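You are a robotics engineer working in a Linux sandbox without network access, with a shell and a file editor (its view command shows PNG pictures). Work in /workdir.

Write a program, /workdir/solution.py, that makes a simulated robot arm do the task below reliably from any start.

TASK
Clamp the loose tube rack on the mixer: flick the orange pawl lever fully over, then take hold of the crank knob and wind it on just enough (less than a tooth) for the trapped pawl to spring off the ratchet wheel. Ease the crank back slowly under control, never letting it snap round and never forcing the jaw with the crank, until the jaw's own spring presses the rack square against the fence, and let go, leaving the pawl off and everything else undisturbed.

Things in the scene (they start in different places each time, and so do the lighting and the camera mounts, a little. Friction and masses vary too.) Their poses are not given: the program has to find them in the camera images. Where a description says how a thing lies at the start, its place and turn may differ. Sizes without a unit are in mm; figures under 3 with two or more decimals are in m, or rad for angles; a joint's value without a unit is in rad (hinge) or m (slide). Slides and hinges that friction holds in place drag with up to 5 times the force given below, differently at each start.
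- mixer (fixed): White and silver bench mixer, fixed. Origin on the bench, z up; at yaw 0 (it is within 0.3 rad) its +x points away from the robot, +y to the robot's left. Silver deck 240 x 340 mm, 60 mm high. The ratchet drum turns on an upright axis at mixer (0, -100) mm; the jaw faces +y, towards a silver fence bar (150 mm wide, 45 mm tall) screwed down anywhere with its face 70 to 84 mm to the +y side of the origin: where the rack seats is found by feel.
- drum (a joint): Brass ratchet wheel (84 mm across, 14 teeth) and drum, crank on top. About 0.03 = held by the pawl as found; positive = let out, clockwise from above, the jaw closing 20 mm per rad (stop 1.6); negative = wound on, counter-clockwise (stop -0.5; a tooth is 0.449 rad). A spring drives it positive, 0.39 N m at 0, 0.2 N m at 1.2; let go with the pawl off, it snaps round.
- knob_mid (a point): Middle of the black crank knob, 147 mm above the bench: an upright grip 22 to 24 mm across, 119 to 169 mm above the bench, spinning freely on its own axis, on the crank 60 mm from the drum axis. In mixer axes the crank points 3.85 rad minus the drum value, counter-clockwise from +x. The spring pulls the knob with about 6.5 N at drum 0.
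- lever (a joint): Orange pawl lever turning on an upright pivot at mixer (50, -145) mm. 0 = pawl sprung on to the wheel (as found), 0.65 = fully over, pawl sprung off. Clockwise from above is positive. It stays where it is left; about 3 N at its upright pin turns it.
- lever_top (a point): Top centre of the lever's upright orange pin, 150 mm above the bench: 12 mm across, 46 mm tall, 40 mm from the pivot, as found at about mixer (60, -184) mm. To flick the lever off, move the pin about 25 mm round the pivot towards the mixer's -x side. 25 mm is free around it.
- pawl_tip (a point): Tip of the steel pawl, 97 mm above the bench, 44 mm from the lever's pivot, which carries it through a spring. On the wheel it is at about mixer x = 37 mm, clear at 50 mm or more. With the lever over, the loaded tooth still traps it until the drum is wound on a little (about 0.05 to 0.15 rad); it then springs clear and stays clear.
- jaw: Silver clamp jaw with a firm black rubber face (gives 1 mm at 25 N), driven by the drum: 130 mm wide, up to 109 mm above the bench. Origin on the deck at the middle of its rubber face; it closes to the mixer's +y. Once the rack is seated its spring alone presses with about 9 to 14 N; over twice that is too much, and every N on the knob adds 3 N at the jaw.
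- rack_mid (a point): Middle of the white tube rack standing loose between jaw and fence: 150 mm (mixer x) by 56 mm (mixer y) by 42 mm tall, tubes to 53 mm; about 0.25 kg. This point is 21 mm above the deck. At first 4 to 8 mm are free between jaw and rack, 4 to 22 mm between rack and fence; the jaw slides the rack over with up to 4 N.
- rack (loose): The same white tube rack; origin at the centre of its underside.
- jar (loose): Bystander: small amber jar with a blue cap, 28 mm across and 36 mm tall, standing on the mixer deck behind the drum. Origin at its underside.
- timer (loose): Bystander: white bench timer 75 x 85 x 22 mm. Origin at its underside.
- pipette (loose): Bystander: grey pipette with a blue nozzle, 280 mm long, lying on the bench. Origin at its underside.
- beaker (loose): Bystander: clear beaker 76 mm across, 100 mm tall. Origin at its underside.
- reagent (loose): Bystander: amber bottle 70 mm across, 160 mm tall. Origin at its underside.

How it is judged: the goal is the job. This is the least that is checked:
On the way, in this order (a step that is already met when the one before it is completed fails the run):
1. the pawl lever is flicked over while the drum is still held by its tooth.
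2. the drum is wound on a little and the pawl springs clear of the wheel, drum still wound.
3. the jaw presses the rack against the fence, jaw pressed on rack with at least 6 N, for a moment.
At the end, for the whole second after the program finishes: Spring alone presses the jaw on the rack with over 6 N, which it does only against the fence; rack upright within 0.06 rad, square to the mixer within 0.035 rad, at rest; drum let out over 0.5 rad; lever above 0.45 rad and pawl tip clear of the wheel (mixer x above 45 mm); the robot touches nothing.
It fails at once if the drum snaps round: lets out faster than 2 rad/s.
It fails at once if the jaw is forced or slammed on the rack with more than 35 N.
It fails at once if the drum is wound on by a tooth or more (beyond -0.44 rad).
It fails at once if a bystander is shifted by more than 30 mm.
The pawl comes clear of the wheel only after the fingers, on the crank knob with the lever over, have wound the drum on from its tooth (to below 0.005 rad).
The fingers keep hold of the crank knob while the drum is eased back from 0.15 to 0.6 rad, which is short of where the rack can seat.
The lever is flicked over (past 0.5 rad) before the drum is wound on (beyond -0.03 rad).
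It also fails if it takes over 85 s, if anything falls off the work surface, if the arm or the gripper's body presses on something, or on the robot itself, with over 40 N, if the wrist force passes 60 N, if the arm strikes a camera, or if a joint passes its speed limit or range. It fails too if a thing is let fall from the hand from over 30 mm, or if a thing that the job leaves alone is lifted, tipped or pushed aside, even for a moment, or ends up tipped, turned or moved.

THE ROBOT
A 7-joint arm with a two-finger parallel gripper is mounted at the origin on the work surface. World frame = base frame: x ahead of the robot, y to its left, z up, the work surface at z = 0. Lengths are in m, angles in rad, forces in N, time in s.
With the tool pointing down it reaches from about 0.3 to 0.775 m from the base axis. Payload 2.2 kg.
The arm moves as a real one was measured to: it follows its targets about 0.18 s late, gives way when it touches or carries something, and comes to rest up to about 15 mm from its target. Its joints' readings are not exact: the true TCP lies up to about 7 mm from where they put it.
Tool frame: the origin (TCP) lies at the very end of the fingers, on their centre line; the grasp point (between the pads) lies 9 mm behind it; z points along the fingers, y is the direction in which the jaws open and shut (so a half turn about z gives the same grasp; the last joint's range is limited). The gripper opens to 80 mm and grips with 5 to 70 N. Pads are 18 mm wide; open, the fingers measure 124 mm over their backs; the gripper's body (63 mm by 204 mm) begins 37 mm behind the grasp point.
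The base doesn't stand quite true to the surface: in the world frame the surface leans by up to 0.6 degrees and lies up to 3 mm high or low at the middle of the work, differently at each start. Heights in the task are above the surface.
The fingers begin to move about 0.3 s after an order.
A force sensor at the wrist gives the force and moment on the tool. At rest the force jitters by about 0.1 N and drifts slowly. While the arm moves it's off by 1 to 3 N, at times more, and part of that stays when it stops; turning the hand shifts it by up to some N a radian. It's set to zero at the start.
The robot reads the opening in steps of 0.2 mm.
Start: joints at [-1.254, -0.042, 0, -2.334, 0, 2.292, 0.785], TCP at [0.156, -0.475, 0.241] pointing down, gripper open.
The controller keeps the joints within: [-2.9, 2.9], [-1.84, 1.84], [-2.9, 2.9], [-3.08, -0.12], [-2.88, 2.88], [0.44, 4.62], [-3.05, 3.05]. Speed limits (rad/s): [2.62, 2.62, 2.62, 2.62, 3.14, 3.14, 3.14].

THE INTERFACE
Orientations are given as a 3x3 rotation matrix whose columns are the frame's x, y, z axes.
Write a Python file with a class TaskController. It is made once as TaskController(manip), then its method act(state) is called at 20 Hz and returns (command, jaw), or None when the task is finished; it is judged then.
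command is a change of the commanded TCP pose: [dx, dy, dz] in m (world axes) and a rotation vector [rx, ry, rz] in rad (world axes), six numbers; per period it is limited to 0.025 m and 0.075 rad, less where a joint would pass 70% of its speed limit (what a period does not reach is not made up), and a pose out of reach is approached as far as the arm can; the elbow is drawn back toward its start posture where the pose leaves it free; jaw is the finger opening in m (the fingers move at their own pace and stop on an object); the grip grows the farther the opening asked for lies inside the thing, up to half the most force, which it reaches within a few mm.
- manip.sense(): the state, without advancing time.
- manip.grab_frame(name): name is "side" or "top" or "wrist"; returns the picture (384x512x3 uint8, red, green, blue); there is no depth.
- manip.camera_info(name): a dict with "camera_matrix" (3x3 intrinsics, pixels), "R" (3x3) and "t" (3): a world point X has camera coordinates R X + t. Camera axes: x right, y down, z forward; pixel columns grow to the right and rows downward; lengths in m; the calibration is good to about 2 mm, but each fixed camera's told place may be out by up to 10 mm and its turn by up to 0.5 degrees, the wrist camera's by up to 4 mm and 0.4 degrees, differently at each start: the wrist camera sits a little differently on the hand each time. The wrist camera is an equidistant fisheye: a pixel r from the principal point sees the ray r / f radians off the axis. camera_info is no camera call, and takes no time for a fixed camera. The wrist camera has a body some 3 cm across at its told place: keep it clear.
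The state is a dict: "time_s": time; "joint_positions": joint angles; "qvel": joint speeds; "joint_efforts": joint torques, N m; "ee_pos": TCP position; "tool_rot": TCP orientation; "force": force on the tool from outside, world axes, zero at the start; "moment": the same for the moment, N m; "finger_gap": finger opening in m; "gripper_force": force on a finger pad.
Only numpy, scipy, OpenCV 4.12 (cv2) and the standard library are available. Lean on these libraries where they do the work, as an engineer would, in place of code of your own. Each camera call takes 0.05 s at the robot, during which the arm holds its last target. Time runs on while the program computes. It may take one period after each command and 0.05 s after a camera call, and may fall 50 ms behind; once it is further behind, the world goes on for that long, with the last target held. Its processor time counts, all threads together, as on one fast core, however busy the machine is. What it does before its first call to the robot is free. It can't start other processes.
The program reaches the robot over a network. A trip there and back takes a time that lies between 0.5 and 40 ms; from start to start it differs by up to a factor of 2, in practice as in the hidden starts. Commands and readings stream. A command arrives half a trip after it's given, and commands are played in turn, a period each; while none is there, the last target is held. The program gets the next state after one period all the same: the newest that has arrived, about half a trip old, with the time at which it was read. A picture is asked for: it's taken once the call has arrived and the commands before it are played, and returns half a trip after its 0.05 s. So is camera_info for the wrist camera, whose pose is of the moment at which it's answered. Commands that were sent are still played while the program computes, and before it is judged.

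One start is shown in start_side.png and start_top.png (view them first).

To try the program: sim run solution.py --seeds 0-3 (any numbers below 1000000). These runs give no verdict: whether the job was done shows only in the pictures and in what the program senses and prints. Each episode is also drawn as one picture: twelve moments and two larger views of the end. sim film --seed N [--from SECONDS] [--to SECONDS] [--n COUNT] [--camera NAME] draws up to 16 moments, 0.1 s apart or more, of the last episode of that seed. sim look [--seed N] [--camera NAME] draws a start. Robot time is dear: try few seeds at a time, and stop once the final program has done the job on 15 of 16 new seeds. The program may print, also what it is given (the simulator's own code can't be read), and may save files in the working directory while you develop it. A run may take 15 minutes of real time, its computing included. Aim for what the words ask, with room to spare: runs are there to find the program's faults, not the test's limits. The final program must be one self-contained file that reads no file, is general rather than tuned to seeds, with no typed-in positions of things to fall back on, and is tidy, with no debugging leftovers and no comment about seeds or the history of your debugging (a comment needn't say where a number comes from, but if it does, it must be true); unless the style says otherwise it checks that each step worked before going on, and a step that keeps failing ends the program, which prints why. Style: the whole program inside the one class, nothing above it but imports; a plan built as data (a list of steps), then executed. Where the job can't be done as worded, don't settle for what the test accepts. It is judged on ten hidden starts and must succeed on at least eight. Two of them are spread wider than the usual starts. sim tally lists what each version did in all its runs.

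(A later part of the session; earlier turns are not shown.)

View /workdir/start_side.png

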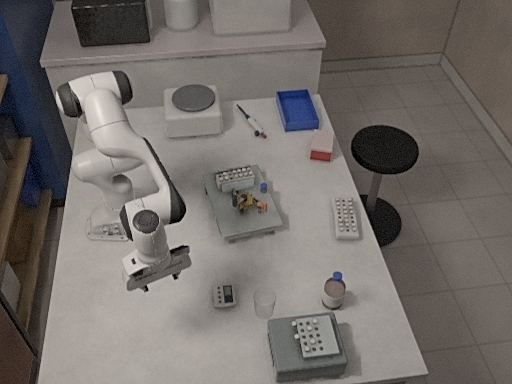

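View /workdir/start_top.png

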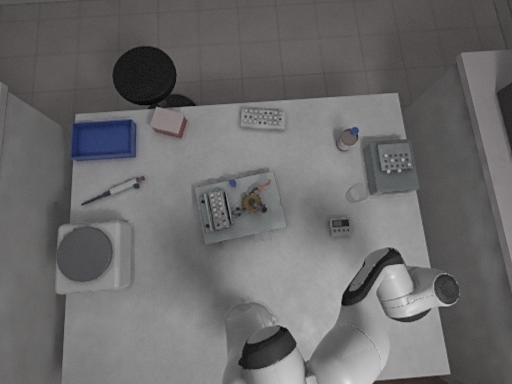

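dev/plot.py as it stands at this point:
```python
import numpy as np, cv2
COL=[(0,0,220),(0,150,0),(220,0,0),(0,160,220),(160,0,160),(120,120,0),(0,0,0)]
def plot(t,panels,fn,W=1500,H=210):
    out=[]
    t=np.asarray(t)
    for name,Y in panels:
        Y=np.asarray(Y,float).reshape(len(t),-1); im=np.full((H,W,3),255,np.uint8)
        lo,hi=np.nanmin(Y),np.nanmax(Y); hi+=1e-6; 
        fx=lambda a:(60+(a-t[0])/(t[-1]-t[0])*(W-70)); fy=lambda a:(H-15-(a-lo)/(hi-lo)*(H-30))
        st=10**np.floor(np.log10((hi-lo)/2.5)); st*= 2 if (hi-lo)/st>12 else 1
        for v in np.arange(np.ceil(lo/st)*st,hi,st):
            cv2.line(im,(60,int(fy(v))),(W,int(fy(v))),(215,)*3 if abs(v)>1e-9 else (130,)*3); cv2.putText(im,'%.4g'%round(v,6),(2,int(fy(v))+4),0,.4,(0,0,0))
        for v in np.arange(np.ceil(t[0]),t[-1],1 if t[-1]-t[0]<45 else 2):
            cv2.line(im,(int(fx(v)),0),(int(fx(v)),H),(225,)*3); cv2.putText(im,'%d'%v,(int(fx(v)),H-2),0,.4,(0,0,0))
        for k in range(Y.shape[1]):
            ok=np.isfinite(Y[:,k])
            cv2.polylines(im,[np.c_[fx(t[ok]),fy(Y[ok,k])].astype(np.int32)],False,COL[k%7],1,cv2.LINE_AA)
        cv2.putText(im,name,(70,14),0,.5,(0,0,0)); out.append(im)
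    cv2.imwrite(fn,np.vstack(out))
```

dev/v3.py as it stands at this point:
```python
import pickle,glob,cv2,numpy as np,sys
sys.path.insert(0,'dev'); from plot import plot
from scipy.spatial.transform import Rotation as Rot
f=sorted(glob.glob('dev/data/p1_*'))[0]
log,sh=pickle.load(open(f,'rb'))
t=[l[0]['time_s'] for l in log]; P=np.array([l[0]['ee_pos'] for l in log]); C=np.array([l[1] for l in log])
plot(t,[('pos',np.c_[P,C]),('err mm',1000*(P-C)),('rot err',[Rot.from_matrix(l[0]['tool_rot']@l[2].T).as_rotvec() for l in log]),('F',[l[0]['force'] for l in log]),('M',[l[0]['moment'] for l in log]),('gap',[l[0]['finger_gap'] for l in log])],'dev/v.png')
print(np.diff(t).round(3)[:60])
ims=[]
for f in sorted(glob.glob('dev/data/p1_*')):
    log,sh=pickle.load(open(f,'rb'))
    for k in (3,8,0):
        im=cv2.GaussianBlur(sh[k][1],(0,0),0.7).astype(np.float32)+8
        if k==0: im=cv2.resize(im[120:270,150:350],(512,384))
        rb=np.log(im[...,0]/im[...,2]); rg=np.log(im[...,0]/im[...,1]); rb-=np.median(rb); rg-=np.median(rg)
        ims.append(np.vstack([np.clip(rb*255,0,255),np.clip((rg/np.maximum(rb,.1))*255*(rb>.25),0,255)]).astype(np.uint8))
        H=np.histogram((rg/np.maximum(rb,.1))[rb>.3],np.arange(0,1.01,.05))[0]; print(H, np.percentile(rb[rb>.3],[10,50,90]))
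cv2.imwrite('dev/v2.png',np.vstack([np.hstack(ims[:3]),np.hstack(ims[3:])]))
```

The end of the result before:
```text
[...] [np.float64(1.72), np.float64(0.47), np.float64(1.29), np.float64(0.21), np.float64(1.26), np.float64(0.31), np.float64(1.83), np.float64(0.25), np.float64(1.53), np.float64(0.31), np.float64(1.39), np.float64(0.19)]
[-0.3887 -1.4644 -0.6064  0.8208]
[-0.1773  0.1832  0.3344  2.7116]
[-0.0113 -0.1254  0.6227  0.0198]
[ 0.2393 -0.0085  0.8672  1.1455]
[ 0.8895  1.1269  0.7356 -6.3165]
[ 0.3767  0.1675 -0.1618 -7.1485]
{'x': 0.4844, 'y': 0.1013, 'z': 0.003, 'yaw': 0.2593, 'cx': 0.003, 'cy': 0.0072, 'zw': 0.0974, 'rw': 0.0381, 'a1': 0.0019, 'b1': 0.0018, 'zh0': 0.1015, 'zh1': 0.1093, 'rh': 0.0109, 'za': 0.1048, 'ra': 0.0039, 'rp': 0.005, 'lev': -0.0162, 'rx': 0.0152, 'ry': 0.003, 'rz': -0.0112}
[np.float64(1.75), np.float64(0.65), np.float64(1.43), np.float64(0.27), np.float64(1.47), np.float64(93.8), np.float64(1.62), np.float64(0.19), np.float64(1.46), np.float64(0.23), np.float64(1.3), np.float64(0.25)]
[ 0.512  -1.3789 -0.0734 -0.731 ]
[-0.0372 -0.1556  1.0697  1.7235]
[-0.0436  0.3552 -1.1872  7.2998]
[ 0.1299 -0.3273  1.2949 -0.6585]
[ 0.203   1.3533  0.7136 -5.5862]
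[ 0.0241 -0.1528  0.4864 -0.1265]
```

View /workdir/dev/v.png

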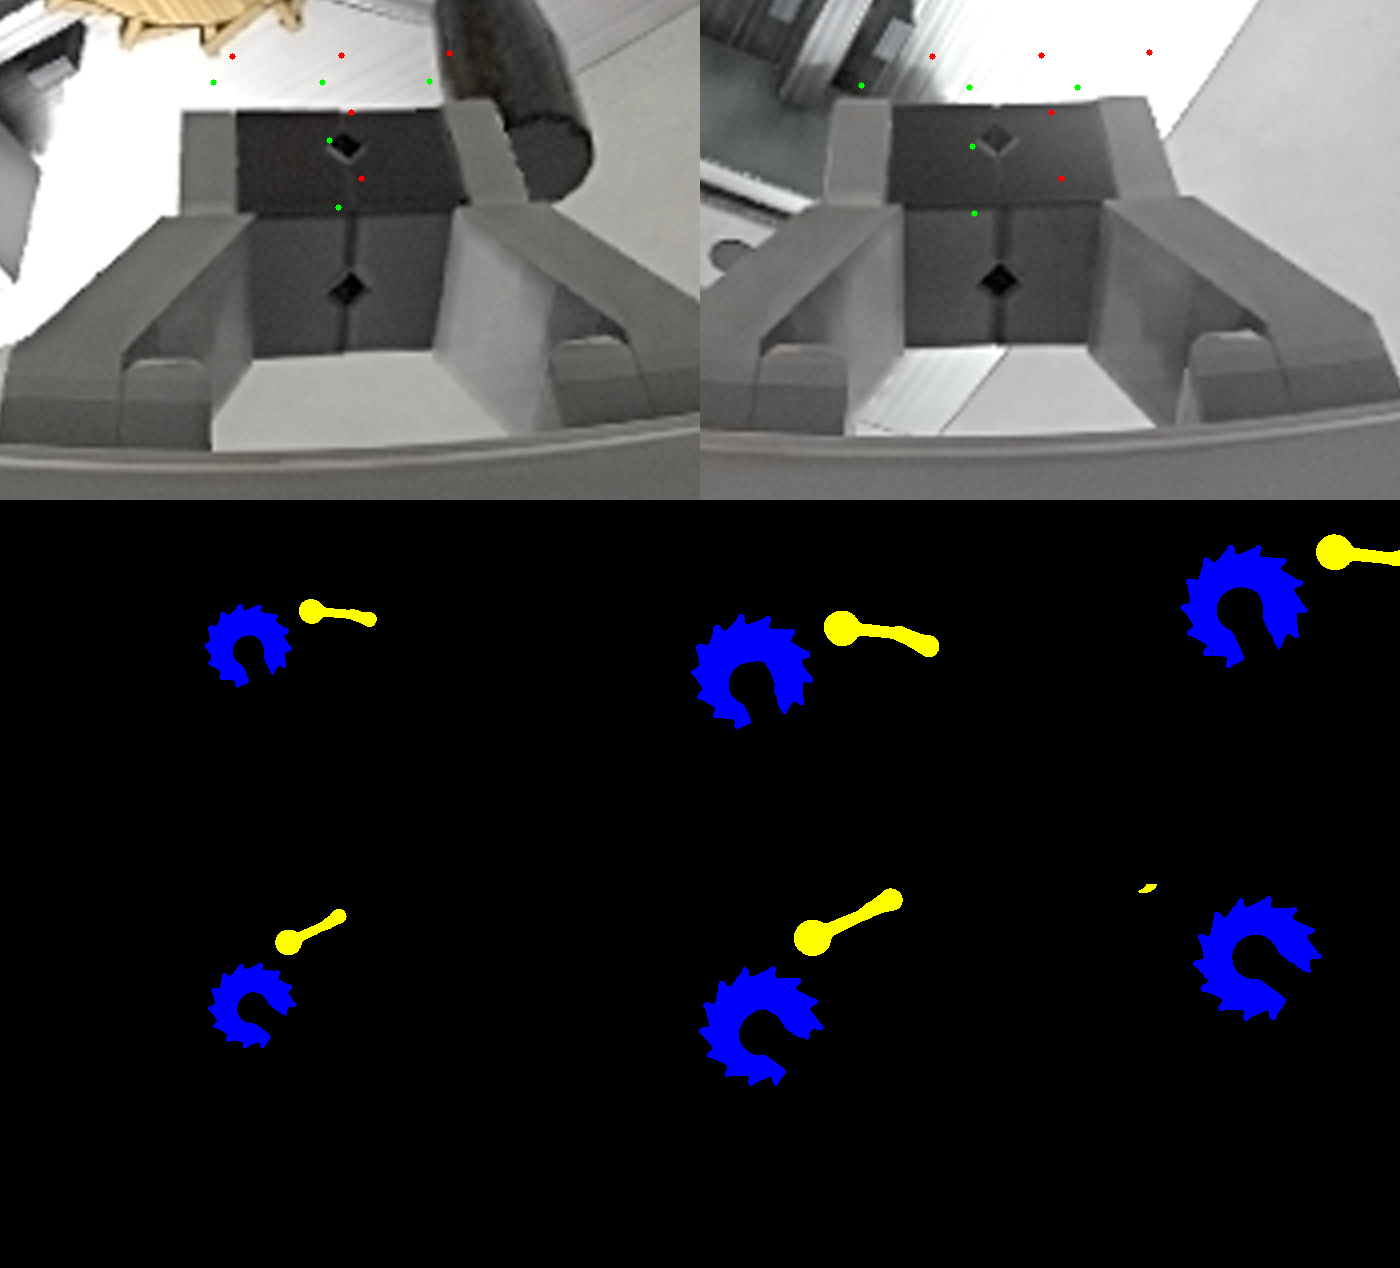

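```bash
cd /workdir; cat > solution.py <<'E'
import cv2
import numpy as np
from scipy.optimize import least_squares
from scipy.spatial.transform import Rotation


class TaskController:
    """Clamps the tube rack: lever over, crank wound on, crank eased back, let go.

    Horizontal points and directions are complex numbers x + iy. Points of the mixer
    are in mixer axes, measured from the drum axis; heights are above the bench.
    """

    class StepFailed(Exception):
        """A step's own check did not pass."""

    DT = 0.05
    LAG_PERIODS = 4

    # The mechanism.
    PIVOT = 0.050 - 0.045j
    PIN_ARM = 0.010 - 0.039j
    PIN_TOP, PIN_RADIUS = 0.150, 0.006
    LEVER_OVER = 0.65
    CRANK, CRANK_AT_ZERO = 0.060, 3.85
    DRUM_HELD = 0.03
    TEETH = 14
    WHEEL_Z = 0.097

    # Outlines as they show in the wrist camera's colour masks.
    WHEEL_RADIUS, TOOTH_SWING, TOOTH_PHASE = 0.0385, 0.0027, 1.1
    HUB_Z, HUB_RADIUS = (0.102, 0.1095), 0.0107
    ARM_Z, ARM_RADIUS, PIN_OUTLINE = 0.105, 0.0038, 0.0051
    BRASS_HUE, ORANGE_HUE = (0.10, 0.48), (0.52, 0.88)

    # The hand.
    PAD_HALF_WIDTH = 0.009
    HOVER_Z, PUSH_Z, GRIP_Z = 0.205, 0.134, 0.139
    JAW_SHUT, JAW_GRIP, JAW_CLEAR, JAW_WIDE = 0.0, 0.016, 0.050, 0.080

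    def __init__(self, manip):
        self.manip = manip
        # (what the step does, its routine, how often it may be tried)
        self.plan = [
            ("find the wheel", self.find_wheel, 2),
            ("survey the mixer", self.survey, 2),
            ("flick the lever over", self.flick_lever, 3),
            ("take hold of the knob", self.grip_knob, 3),
            ("wind on until the pawl is clear", self.wind_on, 3),
            ("ease the crank back until the rack seats", self.ease_back, 2),
            ("let go", self.let_go, 1),
            ("inspect the result", self.inspect, 2),
        ]
        self.state = None
        self.jaw = self.JAW_WIDE
        self.commands = self.execute()

    def act(self, state):
        if self.state is None:
            self.target = np.array(state["ee_pos"], float)
            self.target_rot = Rotation.from_matrix(state["tool_rot"])
            self.path = [self.target.copy()] * self.LAG_PERIODS
        self.state = state
        return next(self.commands, None)

    def execute(self):
        for name, routine, tries in self.plan:
            for attempt in range(tries):
                try:
                    yield from routine(attempt)
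                    break
                except self.StepFailed as why:
                    print(f"Could not {name} (try {attempt + 1} of {tries}): {why}")
            else:
                print(f"Stopping: could not {name}.")
                return
        print("Done: the rack is clamped and the pawl is off.")

    def require(self, condition, why):
        if not condition:
            raise self.StepFailed(why)

    # ---------------------------------------------------------------- steps

    def find_wheel(self, attempt):
        """Rough place of the brass wheel, from a fixed camera."""
        camera = ("top", "side")[attempt]
        yield from self.hold(self.DT)
        image, info = self.manip.grab_frame(camera), self.manip.camera_info(camera)
        rows, cols = np.nonzero(self.colour_masks(image)[0])
        eye = -info["R"].T @ info["t"]
        rays = np.c_[cols, rows, np.ones(len(rows))] @ np.linalg.inv(info["camera_matrix"]).T @ info["R"]
        points = self.cut(eye, rays, self.WHEEL_Z)
        points = points[(abs(points) > 0.25) & (abs(points) < 0.8) & (abs(np.angle(points)) < 1.1)]
        self.require(len(points) >= 40, f"no brass in the {camera} picture")
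        seeds = points[::len(points) // 200 + 1]
        near = abs(seeds[:, None] - points) < 0.055
        blob = points[near[near.sum(1).argmax()]]
        self.require(len(blob) >= 40, f"no brass wheel in the {camera} picture")
        self.axis, self.bench_z, self.yaw = blob.mean(), 0.0, 0.0

    def survey(self, attempt):
        """Pose of the mixer and the wrist camera's mounting error, from views at three hand yaws."""
        pass
E
cat > dev/probe2.py <<'E'
E
rm dev/probe2.py; python3 - <<'E'
s=open('/workdir/solution.py').read()
s=s[:s.index("        pass\n")]+'''        height = self.HOVER_Z + 0.02 + 0.03 * attempt
        yield from self.move(self.path[-1] + [0, 0, max(0.0, 0.28 - self.path[-1][2])], speed=0.2)
        views = []
        for hand_yaw in (-1.1, 1.1, 0.0):
            spot = 0.025 - 0.035j - 0.045 * np.exp(1j * hand_yaw)
            yield from self.move(self.world(spot, height), self.yaw + hand_yaw, speed=0.25)
            views.append((yield from self.look()))
        self.guess_pose(views[-1])
        self.lever, self.drum, self.mount = 0.0, self.DRUM_HELD, np.zeros(5)
        self.fit(views, calibrate=True)

    def flick_lever(self, attempt):
        """Push the pin over with the side of the shut fingers, up to the lever's stop."""
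        self.jaw = self.JAW_SHUT
        first, last = self.pin(min(self.lever, 0.5)), self.pin(self.LEVER_OVER)
        way = self.pin(self.LEVER_OVER) - self.pin(0.0)
        way /= abs(way)
        touch = self.PAD_HALF_WIDTH + self.PIN_RADIUS
        start = first - way * (touch + 0.009)
        yield from self.move(self.world(start, self.HOVER_Z - 0.03), self.yaw, speed=0.12)
        yield from self.settle(0.003)
        yield from self.descend(start, self.PUSH_Z)
        yield from self.zero_force()
        push, end = self.vector(way), self.world(last - way * touch, self.PUSH_Z)
        side = self.vector(1j * way)
        drag, loads = 0.0, []
        for _ in range(round(7 / self.DT)):
            to_go, load = (end - self.position) @ push, -self.force @ push
            if to_go > 0.005:
                loads.append(load)
                drag = max(drag, np.median(loads[-5:]))
            if load > 28 or to_go < -0.006 or (to_go < 0.005 and load > drag + 7 + 3 * attempt):
                break
            error = end - self.position
            speed = 0.018 if to_go > 0.006 else 0.010
            yield self.step(push * speed * self.DT + 0.08 * (error - push * (error @ push)))
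        self.resume()
        yield from self.move(self.position - 0.012 * push, speed=0.05, steer=False)
        yield from self.move(np.r_[self.path[-1][:2], self.bench_z + self.HOVER_Z], speed=0.12)
        self.jaw = self.JAW_CLEAR
        yield from self.view_from_above_knob()
        self.require(self.lever > self.LEVER_OVER - 0.08, f"the lever stands at {self.lever:.2f} rad")

    def grip_knob(self, attempt):
        if attempt:
            self.jaw = self.JAW_CLEAR
            yield from self.hold(0.8)
            yield from self.move(np.r_[self.path[-1][:2], self.bench_z + self.HOVER_Z], speed=0.1)
            yield from self.view_from_above_knob()
        yield from self.settle(0.003)
        yield from self.descend(self.knob(self.drum), self.GRIP_Z)
        yield from self.settle(0.001)
        yield from self.zero_force()
        self.jaw = 0.030
        yield from self.hold(0.4)
        for self.jaw in np.linspace(0.030, self.JAW_GRIP, 14):
            yield from self.hold(self.DT)
        yield from self.hold(0.6)
        self.check_grip()
        self.fit([(yield from self.look())])
        self.centre = self.position - self.vector(self.knob(self.drum))

    def wind_on(self, attempt):
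        for goal in (-0.05, -0.10, -0.15, -0.2):
            for _ in range(round(6 / self.DT)):
                if self.crank_angle() < goal:
                    break
                yield self.turn(-0.008)
            print("wind", goal, self.crank_angle())
            self.fit([(yield from self.look())])

    def ease_back(self, attempt):
        pulls = []
        while True:
            pulls.append(self.pull())
            pull = np.mean(pulls[-3:])
            if pull < -2.0 or self.crank_angle() > 1.58 or len(pulls) > 700:
                break
            yield self.turn(0.012 if self.crank_angle() < 0.5 else np.clip(0.002 * (pull + 2.0), 0.003, 0.007))
        print("seat", self.crank_angle())
        self.fit([(yield from self.look())])

    def let_go(self, attempt):
        for _ in range(40):
            if self.pull() > -0.3:
                break
            yield self.turn(-0.004)
        for self.jaw in np.linspace(self.state["finger_gap"] - 0.004, 0.032, 30):
            yield from self.hold(self.DT)
        self.jaw = self.JAW_CLEAR
        yield from self.hold(0.6)
        self.drum = self.crank_angle()
        self.resume()
        yield from self.move(np.r_[self.position[:2], self.bench_z + self.HOVER_Z], speed=0.08)

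    def inspect(self, attempt):
        yield from self.move(self.world(-0.03 - 0.02j, self.HOVER_Z + 0.01), speed=0.1)
        self.fit([(yield from self.look())])

    # ---------------------------------------------------------------- geometry

    def pin(self, lever):
        return self.PIVOT + self.PIN_ARM * np.exp(-1j * lever)

    def knob(self, drum):
        return self.CRANK * np.exp(1j * (self.CRANK_AT_ZERO - drum))

    def vector(self, direction):
        """A horizontal mixer vector in world axes."""
        turned = direction * np.exp(1j * self.yaw)
        return np.array([turned.real, turned.imag, 0.0])

    def world(self, point, height):
        return self.vector(point) + [self.axis.real, self.axis.imag, self.bench_z + height]

    # ---------------------------------------------------------------- motion

    @property
    def position(self):
        return np.asarray(self.state["ee_pos"])

    @property
    def force(self):
        return np.asarray(self.state["force"]) - self.force_zero

    def step(self, shift=(0, 0, 0), spin=(0, 0, 0)):
        """One period's command."""
        self.target = self.target + shift
        self.target_rot = Rotation.from_rotvec(spin) * self.target_rot
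        return np.r_[shift, spin].astype(float), float(self.jaw)

    def hold(self, seconds):
        for _ in range(round(seconds / self.DT)):
            self.path = self.path[1:] + self.path[-1:]
            yield self.step()

    def follow(self, point, gain, spin=(0, 0, 0)):
        """Go to the path's next point, integrating away the error that joint friction leaves."""
        error = np.clip(self.path[0] - self.position, -0.008, 0.008)
        shift = point - self.path[-1] + gain * error
        self.path = self.path[1:] + [point]
        return self.step(shift, spin)

    def resume(self):
        """Start a new path from where contact has left the hand."""
        self.path = [self.position.copy()] * self.LAG_PERIODS

    def move(self, goal, hand_yaw=None, speed=0.1, steer=True):
        """Smooth straight move, tool pointing down; `speed` is the mean speed."""
        start, spin = self.path[-1], np.zeros(3)
        if hand_yaw is not None:
            spin = (Rotation.from_euler("xz", [np.pi, hand_yaw]) * self.target_rot.inv()).as_rotvec()
        seconds = max(np.linalg.norm(goal - start) / speed, np.linalg.norm(spin) / 0.9, 0.4)
        u = np.linspace(0, 1, int(seconds / self.DT) + 2)
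        u = u * u * (3 - 2 * u)
        for share, change in zip(u[1:], np.diff(u)):
            yield self.follow(start + share * (goal - start), 0.08 * steer, change * spin)

    def settle(self, tolerance):
        for period in range(round(2.5 / self.DT)):
            if period >= self.LAG_PERIODS and np.linalg.norm(self.path[-1] - self.position) < tolerance:
                return
            yield self.follow(self.path[-1], 0.13)

    def descend(self, point, height):
        """Go down beside or around a part; back out if the fingers land on it."""
        top = self.path[-1]
        yield from self.zero_force()
        for command in self.move(self.world(point, height), speed=0.04):
            yield command
            if self.force[2] > 8:
                self.resume()
                yield from self.move(top, speed=0.06)
                raise self.StepFailed("the fingers met something on the way down")
        yield from self.settle(0.002)

    def zero_force(self):
        yield from self.hold(0.15)
        samples = []
        for _ in range(6):
            yield from self.hold(self.DT)
            samples.append(self.state["force"])
        self.force_zero = np.mean(samples, axis=0)

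    # ---------------------------------------------------------------- the crank in hand

    def check_grip(self):
        gap = self.state["finger_gap"]
        self.require(0.019 < gap < 0.027 and self.state["gripper_force"] > 8,
                     f"the fingers are not on the knob (opening {gap * 1000:.1f} mm)")

    def crank_angle(self):
        """Drum value from the position of the hand on the knob."""
        arm = complex(*(self.position - self.centre)[:2])
        return -np.angle(arm / (self.knob(0.0) * np.exp(1j * self.yaw)))

    def crank_axes(self):
        """Unit vectors at the knob: outward, and the way the drum lets out."""
        outward = self.knob(self.crank_angle()) / self.CRANK
        return self.vector(outward), self.vector(-1j * outward)

    def pull(self):
        """Force of the knob on the hand, positive when the spring pulls it round."""
        return self.force @ self.crank_axes()[1]

    def turn(self, speed):
        """One period along the crank's circle, giving way to forces across it."""
        along = self.crank_axes()[1]
        across = np.clip(self.force - along * (self.force @ along), -6, 6)
        return self.step((speed * along + 0.001 * across) * self.DT)

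    # ---------------------------------------------------------------- vision

    def view_from_above_knob(self):
        yield from self.move(self.world(self.knob(self.drum), self.HOVER_Z), self.yaw, speed=0.12)
        view = yield from self.look()
        self.lever = min(np.arange(0, 0.7, 0.05), key=lambda lever: np.minimum(abs(self.lever_misfit(
            view, self.axis, self.bench_z, self.yaw, lever, self.mount)), 0.006).sum())
        self.fit([view])
        yield from self.move(self.world(self.knob(self.drum), self.HOVER_Z))

    def colour_masks(self, image):
        """Masks of the brass and of the orange pixels, white-balanced on the mostly grey scene."""
        image = cv2.GaussianBlur(image.astype(np.float32), (0, 0), 0.7) + 8
        sample = image[::8, ::8].reshape(-1, 3)
        red, green, blue = cv2.split(image / np.median(sample / sample.mean(1, keepdims=True), axis=0))
        warmth = red - blue
        hue = (red - green) / np.maximum(warmth, 1)
        return [np.where((warmth > 0.13 * red) & (hue > low) & (hue < high), warmth, 0)
                for low, high in (self.BRASS_HUE, self.ORANGE_HUE)]

    def look(self):
        """A wrist picture with the hand at rest, and the rays of its brass and orange outlines."""
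        yield from self.hold(0.4)
        image, info = self.manip.grab_frame("wrist"), self.manip.camera_info("wrist")
        view = {"image": image, "info": info, "eye": -info["R"].T @ info["t"],
                "tool": np.asarray(self.state["tool_rot"])}
        for part, warmth, reach in zip(("wheel", "lever"), self.colour_masks(image), (0.08, 0.16)):
            count, labels, stats, centres = cv2.connectedComponentsWithStats((warmth > 0).astype(np.uint8))
            near = abs(self.cut(view["eye"], self.rays(centres, info), self.WHEEL_Z) - self.axis) < reach
            weight = np.bincount(labels.ravel(), warmth.ravel() ** 2) * near
            self.require(stats[weight.argmax(), cv2.CC_STAT_AREA] > 150 and weight.max() > 0,
                         f"the {part} is not in the wrist picture")
            mask = (weight > 0.1 * weight.max())[labels]
            mask &= warmth > 0.45 * np.percentile(warmth[mask], 60)
            contours = cv2.findContours(mask.astype(np.uint8), cv2.RETR_EXTERNAL, cv2.CHAIN_APPROX_NONE)[0]
            pixels = np.vstack(contours)[::2, 0]
            inside = ((pixels > 1) & (pixels < np.array(image.shape[1::-1]) - 2)).all(1)
            view[part] = self.rays(pixels[inside], info)
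        yield from self.hold(self.DT)
        return view

    @staticmethod
    def rays(pixels, info):
        """World directions seen by pixels of the fisheye."""
        matrix = info["camera_matrix"]
        offset = (pixels - matrix[:2, 2]) / matrix[0, 0]
        angle = np.linalg.norm(offset, axis=1, keepdims=True)
        return np.c_[offset * np.sinc(angle / np.pi), np.cos(angle)] @ info["R"]

    @staticmethod
    def cut(eye, rays, height):
        """Where rays cross a level plane."""
        return complex(*eye[:2]) + (rays[:, 0] + 1j * rays[:, 1]) * (height - eye[2]) / rays[:, 2]

    @staticmethod
    def segment_distance(point, a, b):
        share = np.clip(((point - a) * np.conj(b - a)).real / (abs(b - a) ** 2 + 1e-12), 0, 1)
        return abs(point - a - share * (b - a))

    @staticmethod
    def true_camera(view, mount):
        """Eye point and turn of the wrist camera, given its mounting error (x, y, rotation vector)."""
        return (view["eye"] + view["tool"][:, :2] @ mount[:2],
                Rotation.from_rotvec(view["tool"] @ mount[2:]).as_matrix())

    def outline(self, view, part, heights, axis, bench_z, yaw, mount):
        """Mixer points where a part's outline rays cross each of the heights."""
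        eye, turn = self.true_camera(view, mount)
        rays = view[part] @ turn.T
        return [(self.cut(eye, rays, bench_z + z) - axis) * np.exp(-1j * yaw) for z in heights]

    def wheel_misfit(self, view, axis, bench_z, yaw, drum, mount):
        points, = self.outline(view, "wheel", [self.WHEEL_Z], axis, bench_z, yaw, mount)
        teeth = np.cos(self.TEETH * (np.angle(points) + drum) - self.TOOTH_PHASE)
        return abs(points) - self.WHEEL_RADIUS - self.TOOTH_SWING * teeth

    def lever_misfit(self, view, axis, bench_z, yaw, lever, mount):
        heights = (*self.HUB_Z, self.ARM_Z, self.PIN_TOP)
        low, high, arm, top = self.outline(view, "lever", heights, axis, bench_z, yaw, mount)
        pin = self.pin(lever)
        return np.min([self.segment_distance(self.PIVOT, low, high) - self.HUB_RADIUS,
                       self.segment_distance(arm, self.PIVOT, pin) - self.ARM_RADIUS,
                       self.segment_distance(pin, arm, top) - self.PIN_OUTLINE], axis=0)

    def guess_pose(self, view):
        """First estimate: the circle round the wheel, and the bearing of the lever from it."""
        wheel = self.cut(view["eye"], view["wheel"], self.WHEEL_Z)
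        centre, _ = cv2.minEnclosingCircle(np.float32(np.c_[wheel.real, wheel.imag] * 1000))
        self.axis, self.bench_z = complex(*centre) / 1000, 0.0
        lever = self.cut(view["eye"], view["lever"], self.ARM_Z) - self.axis
        hub = lever[abs(lever) < abs(self.PIVOT) + self.HUB_RADIUS]
        self.require(len(hub) > 10, "no lever beside the wheel")
        self.yaw = np.angle(hub.mean() / self.PIVOT)

    def fit(self, views, calibrate=False):
        """Fit the mixer's pose, the lever and the drum (and the camera mount) to the outlines."""
        first = np.r_[self.axis.real, self.axis.imag, self.bench_z, self.yaw, self.lever, self.drum, self.mount]
        spread = np.r_[0.01, 0.01, 0.005, 0.1, 0.2, 0.1, 0.001, 0.001, 0.001, 0.001, 0.001]
        free = len(first) if calibrate else 6

        def unpack(scaled):
            values = first.copy()
            values[:free] += scaled * spread[:free]
            return complex(*values[:2]), *values[2:6], values[6:]

        def misfits(scaled):
            axis, bench_z, yaw, lever, drum, mount = unpack(scaled)
            return (np.concatenate([self.wheel_misfit(v, axis, bench_z, yaw, drum, mount) for v in views]) * 1000,
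                    np.concatenate([self.lever_misfit(v, axis, bench_z, yaw, lever, mount) for v in views]) * 1000)

        scaled = np.zeros(free)
        for gate, softness in ((12.0, 2.5), (3.0, 0.8)):
            keep = abs(np.concatenate(misfits(scaled))) < gate
            scaled = least_squares(lambda s: np.r_[np.concatenate(misfits(s))[keep], 0.2 * s], scaled,
                                   loss="cauchy", f_scale=softness, ftol=1e-4, max_nfev=25).x
        wheel, lever = (np.mean(abs(misfit) < 1.5) for misfit in misfits(scaled))
        self.quality = wheel, lever
        self.require(wheel > 0.3 and lever > 0.5, "the picture does not match the wheel and lever")
        self.axis, self.bench_z, self.yaw, self.lever, self.drum, self.mount = unpack(scaled)
'''
open('/workdir/solution.py','w').write(s)
E
cat > dev/wrap.txt <<'E'


import pickle, time
_Base = TaskController
class TaskController(_Base):
    def __init__(s, m):
        s.log=[]; s.shots=[]; s.stepname=''
        class M:
            sense=m.sense
            def grab_frame(_,n): s.im=m.grab_frame(n); return s.im
            def camera_info(_,n):
                ci=m.camera_info(n); s.shots.append([n,s.im,ci,dict(s.state),None,s.stepname]); return ci
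        super().__init__(M())
        def w(name,r):
            def g(a):
                s.stepname=r.__name__; print('%.1f'%s.state['time_s'],r.__name__,a); yield from r(a)
            return g
        s.plan=[(n,w(n,r),t) for n,r,t in s.plan]
    def fit(s,*a,**k):
        try: super().fit(*a,**k)
        finally:
            s.shots[-1][4]=(s.axis,s.bench_z,s.yaw,s.lever,s.drum,s.mount.copy())
            print('   t %.1f fit xy %.4f %.4f z %.4f yaw %.3f lever %.3f drum %.3f'%(s.state['time_s'],s.axis.real,s.axis.imag,s.bench_z,s.yaw,s.lever,s.drum), ('hand %.3f'%s.crank_angle()) if hasattr(s,'centre') else '', (s.mount*1000).round(1) if k.get('calibrate') else '', np.round(getattr(s,'quality',0),2))
    def act(s, st):
        try: r=super().act(st)
        except Exception:
            import traceback; print(traceback.format_exc()); r=None
        e=dict(st); e.update(target=s.target.copy(),ref=s.path[-1].copy(),jaw=s.jaw,step=s.stepname,F=s.force if hasattr(s,'force_zero') else np.zeros(3))
        if hasattr(s,'centre'): e.update(ang=s.crank_angle(),pull=s.pull(),rad=s.force@s.crank_axes()[0],r=np.linalg.norm((s.position-s.centre)[:2]))
        s.log.append(e)
        if r is None:
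            fn='/workdir/dev/data/r_%d.pkl'%int(time.time()*1000); print(fn); pickle.dump((s.log,s.shots),open(fn,'wb'))
        return r
E
cat > dev/run.sh <<'E'
cd /workdir; cat solution.py dev/wrap.txt > dev/logged.py; sim run dev/logged.py --seeds $1
E
cat > dev/show.py <<'E'
import pickle,glob,cv2,numpy as np,sys
sys.path.insert(0,'dev'); from plot import plot
f=sorted(glob.glob('dev/data/r_*'))[int(sys.argv[1])] if len(sys.argv[1])<4 else glob.glob('dev/data/r_*%s*'%sys.argv[1])[0]
log,sh=pickle.load(open(f,'rb'))
if len(sys.argv)>2: log=[l for l in log if float(sys.argv[2])<=l['time_s']<=float(sys.argv[3])]
g=lambda k:np.array([l.get(k,np.nan) for l in log])
t=g('time_s'); P=g('ee_pos')
pan=[('pos-last mm',1000*(P-P[-1])),('pos-target mm',np.clip(1000*(P-g('target')),-25,25)),('F',g('F')),('gap mm, grip',np.c_[g('finger_gap')*1000,g('gripper_force')])]
if np.isfinite(g('ang')).any(): pan+=[('ang',g('ang')),('pull, radial, r-60',np.clip(np.c_[g('pull'),g('rad'),g('r')*1000-60],-10,12))]
else: pan+=[('pos-ref',np.clip(1000*(P-g('ref')),-10,10))]
plot(t,pan,'dev/v.png')
ims=[s[1][...,::-1] for s in sh if s[0]=='wrist']
while len(ims)%4: ims.append(ims[0]*0)
cv2.imwrite('dev/v2.png',np.vstack([np.hstack(ims[i:i+4]) for i in range(0,len(ims),4)]))
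E
bash dev/run.sh 0; python3 dev/show.py -1
```

```text
seed 0: ran (58.68 s, 0.06 s of it while the program computed)
  peaks (forces smoothed over 0.04 s; joint_speed as a share of its limit): {'wrist_N': 20.05, 'joint_speed': 0.45}
  printed:
    0.0 find_wheel 0
    0.1 survey 0
       t 7.7 fit xy 0.4776 -0.1641 z 0.0052 yaw -0.308 lever -0.009 drum 0.039  [ 3.3 -0.6 -5.8  1.6 -0.6] [0.57 0.99]
    7.7 flick_lever 0
       t 19.6 fit xy 0.4780 -0.1647 z 0.0055 yaw -0.303 lever 0.635 drum 0.041   [0.52 0.98]
    20.1 grip_knob 0
       t 28.3 fit xy 0.4784 -0.1622 z 0.0069 yaw -0.303 lever 0.631 drum 0.052   [0.54 1.  ]
    28.3 wind_on 0
    wind -0.05 -0.05344117635962558
       t 32.5 fit xy 0.4787 -0.1624 z 0.0070 yaw -0.303 lever 0.637 drum -0.067 hand -0.077  [0.54 1.  ]
    wind -0.1 -0.10260139507541105
       t 33.5 fit xy 0.4788 -0.1625 z 0.0070 yaw -0.304 lever 0.636 drum -0.120 hand -0.130  [0.55 1.  ]
    wind -0.15 -0.1548699713756804
       t 34.5 fit xy 0.4788 -0.1625 z 0.0069 yaw -0.303 lever 0.636 drum -0.171 hand -0.183  [0.55 1.  ]
    wind -0.2 -0.2016531401280514
       t 35.4 fit xy 0.4788 -0.1625 z 0.0068 yaw -0.304 lever 0.634 drum -0.220 hand -0.231  [0.54 1.  ]
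    35.4 ease_back 0
    seat 1.382309581612888
       t 51.3 fit xy 0.4782 -0.1615 z 0.0079 yaw -0.306 lever 0.622 drum -0.399 hand 1.381  [0.53 1.  ]
    51.3 let_go 0
    56.3 inspect 0
       t 57.4 fit xy 0.4778 -0.1643 z 0.0055 yaw -0.307 lever 0.639 drum 1.378 hand 0.239  [0.56 1.  ]
    Done: the rack is clamped and the pawl is off.
    /workdir/dev/data/r_1799219520055.pkl
seed 0 drawn, picture: /workdir/pics/film_7_0.png
1 run
```

View /workdir/dev/v.png

View /workdir/dev/v2.png

View /workdir/pics/film_7_0.png

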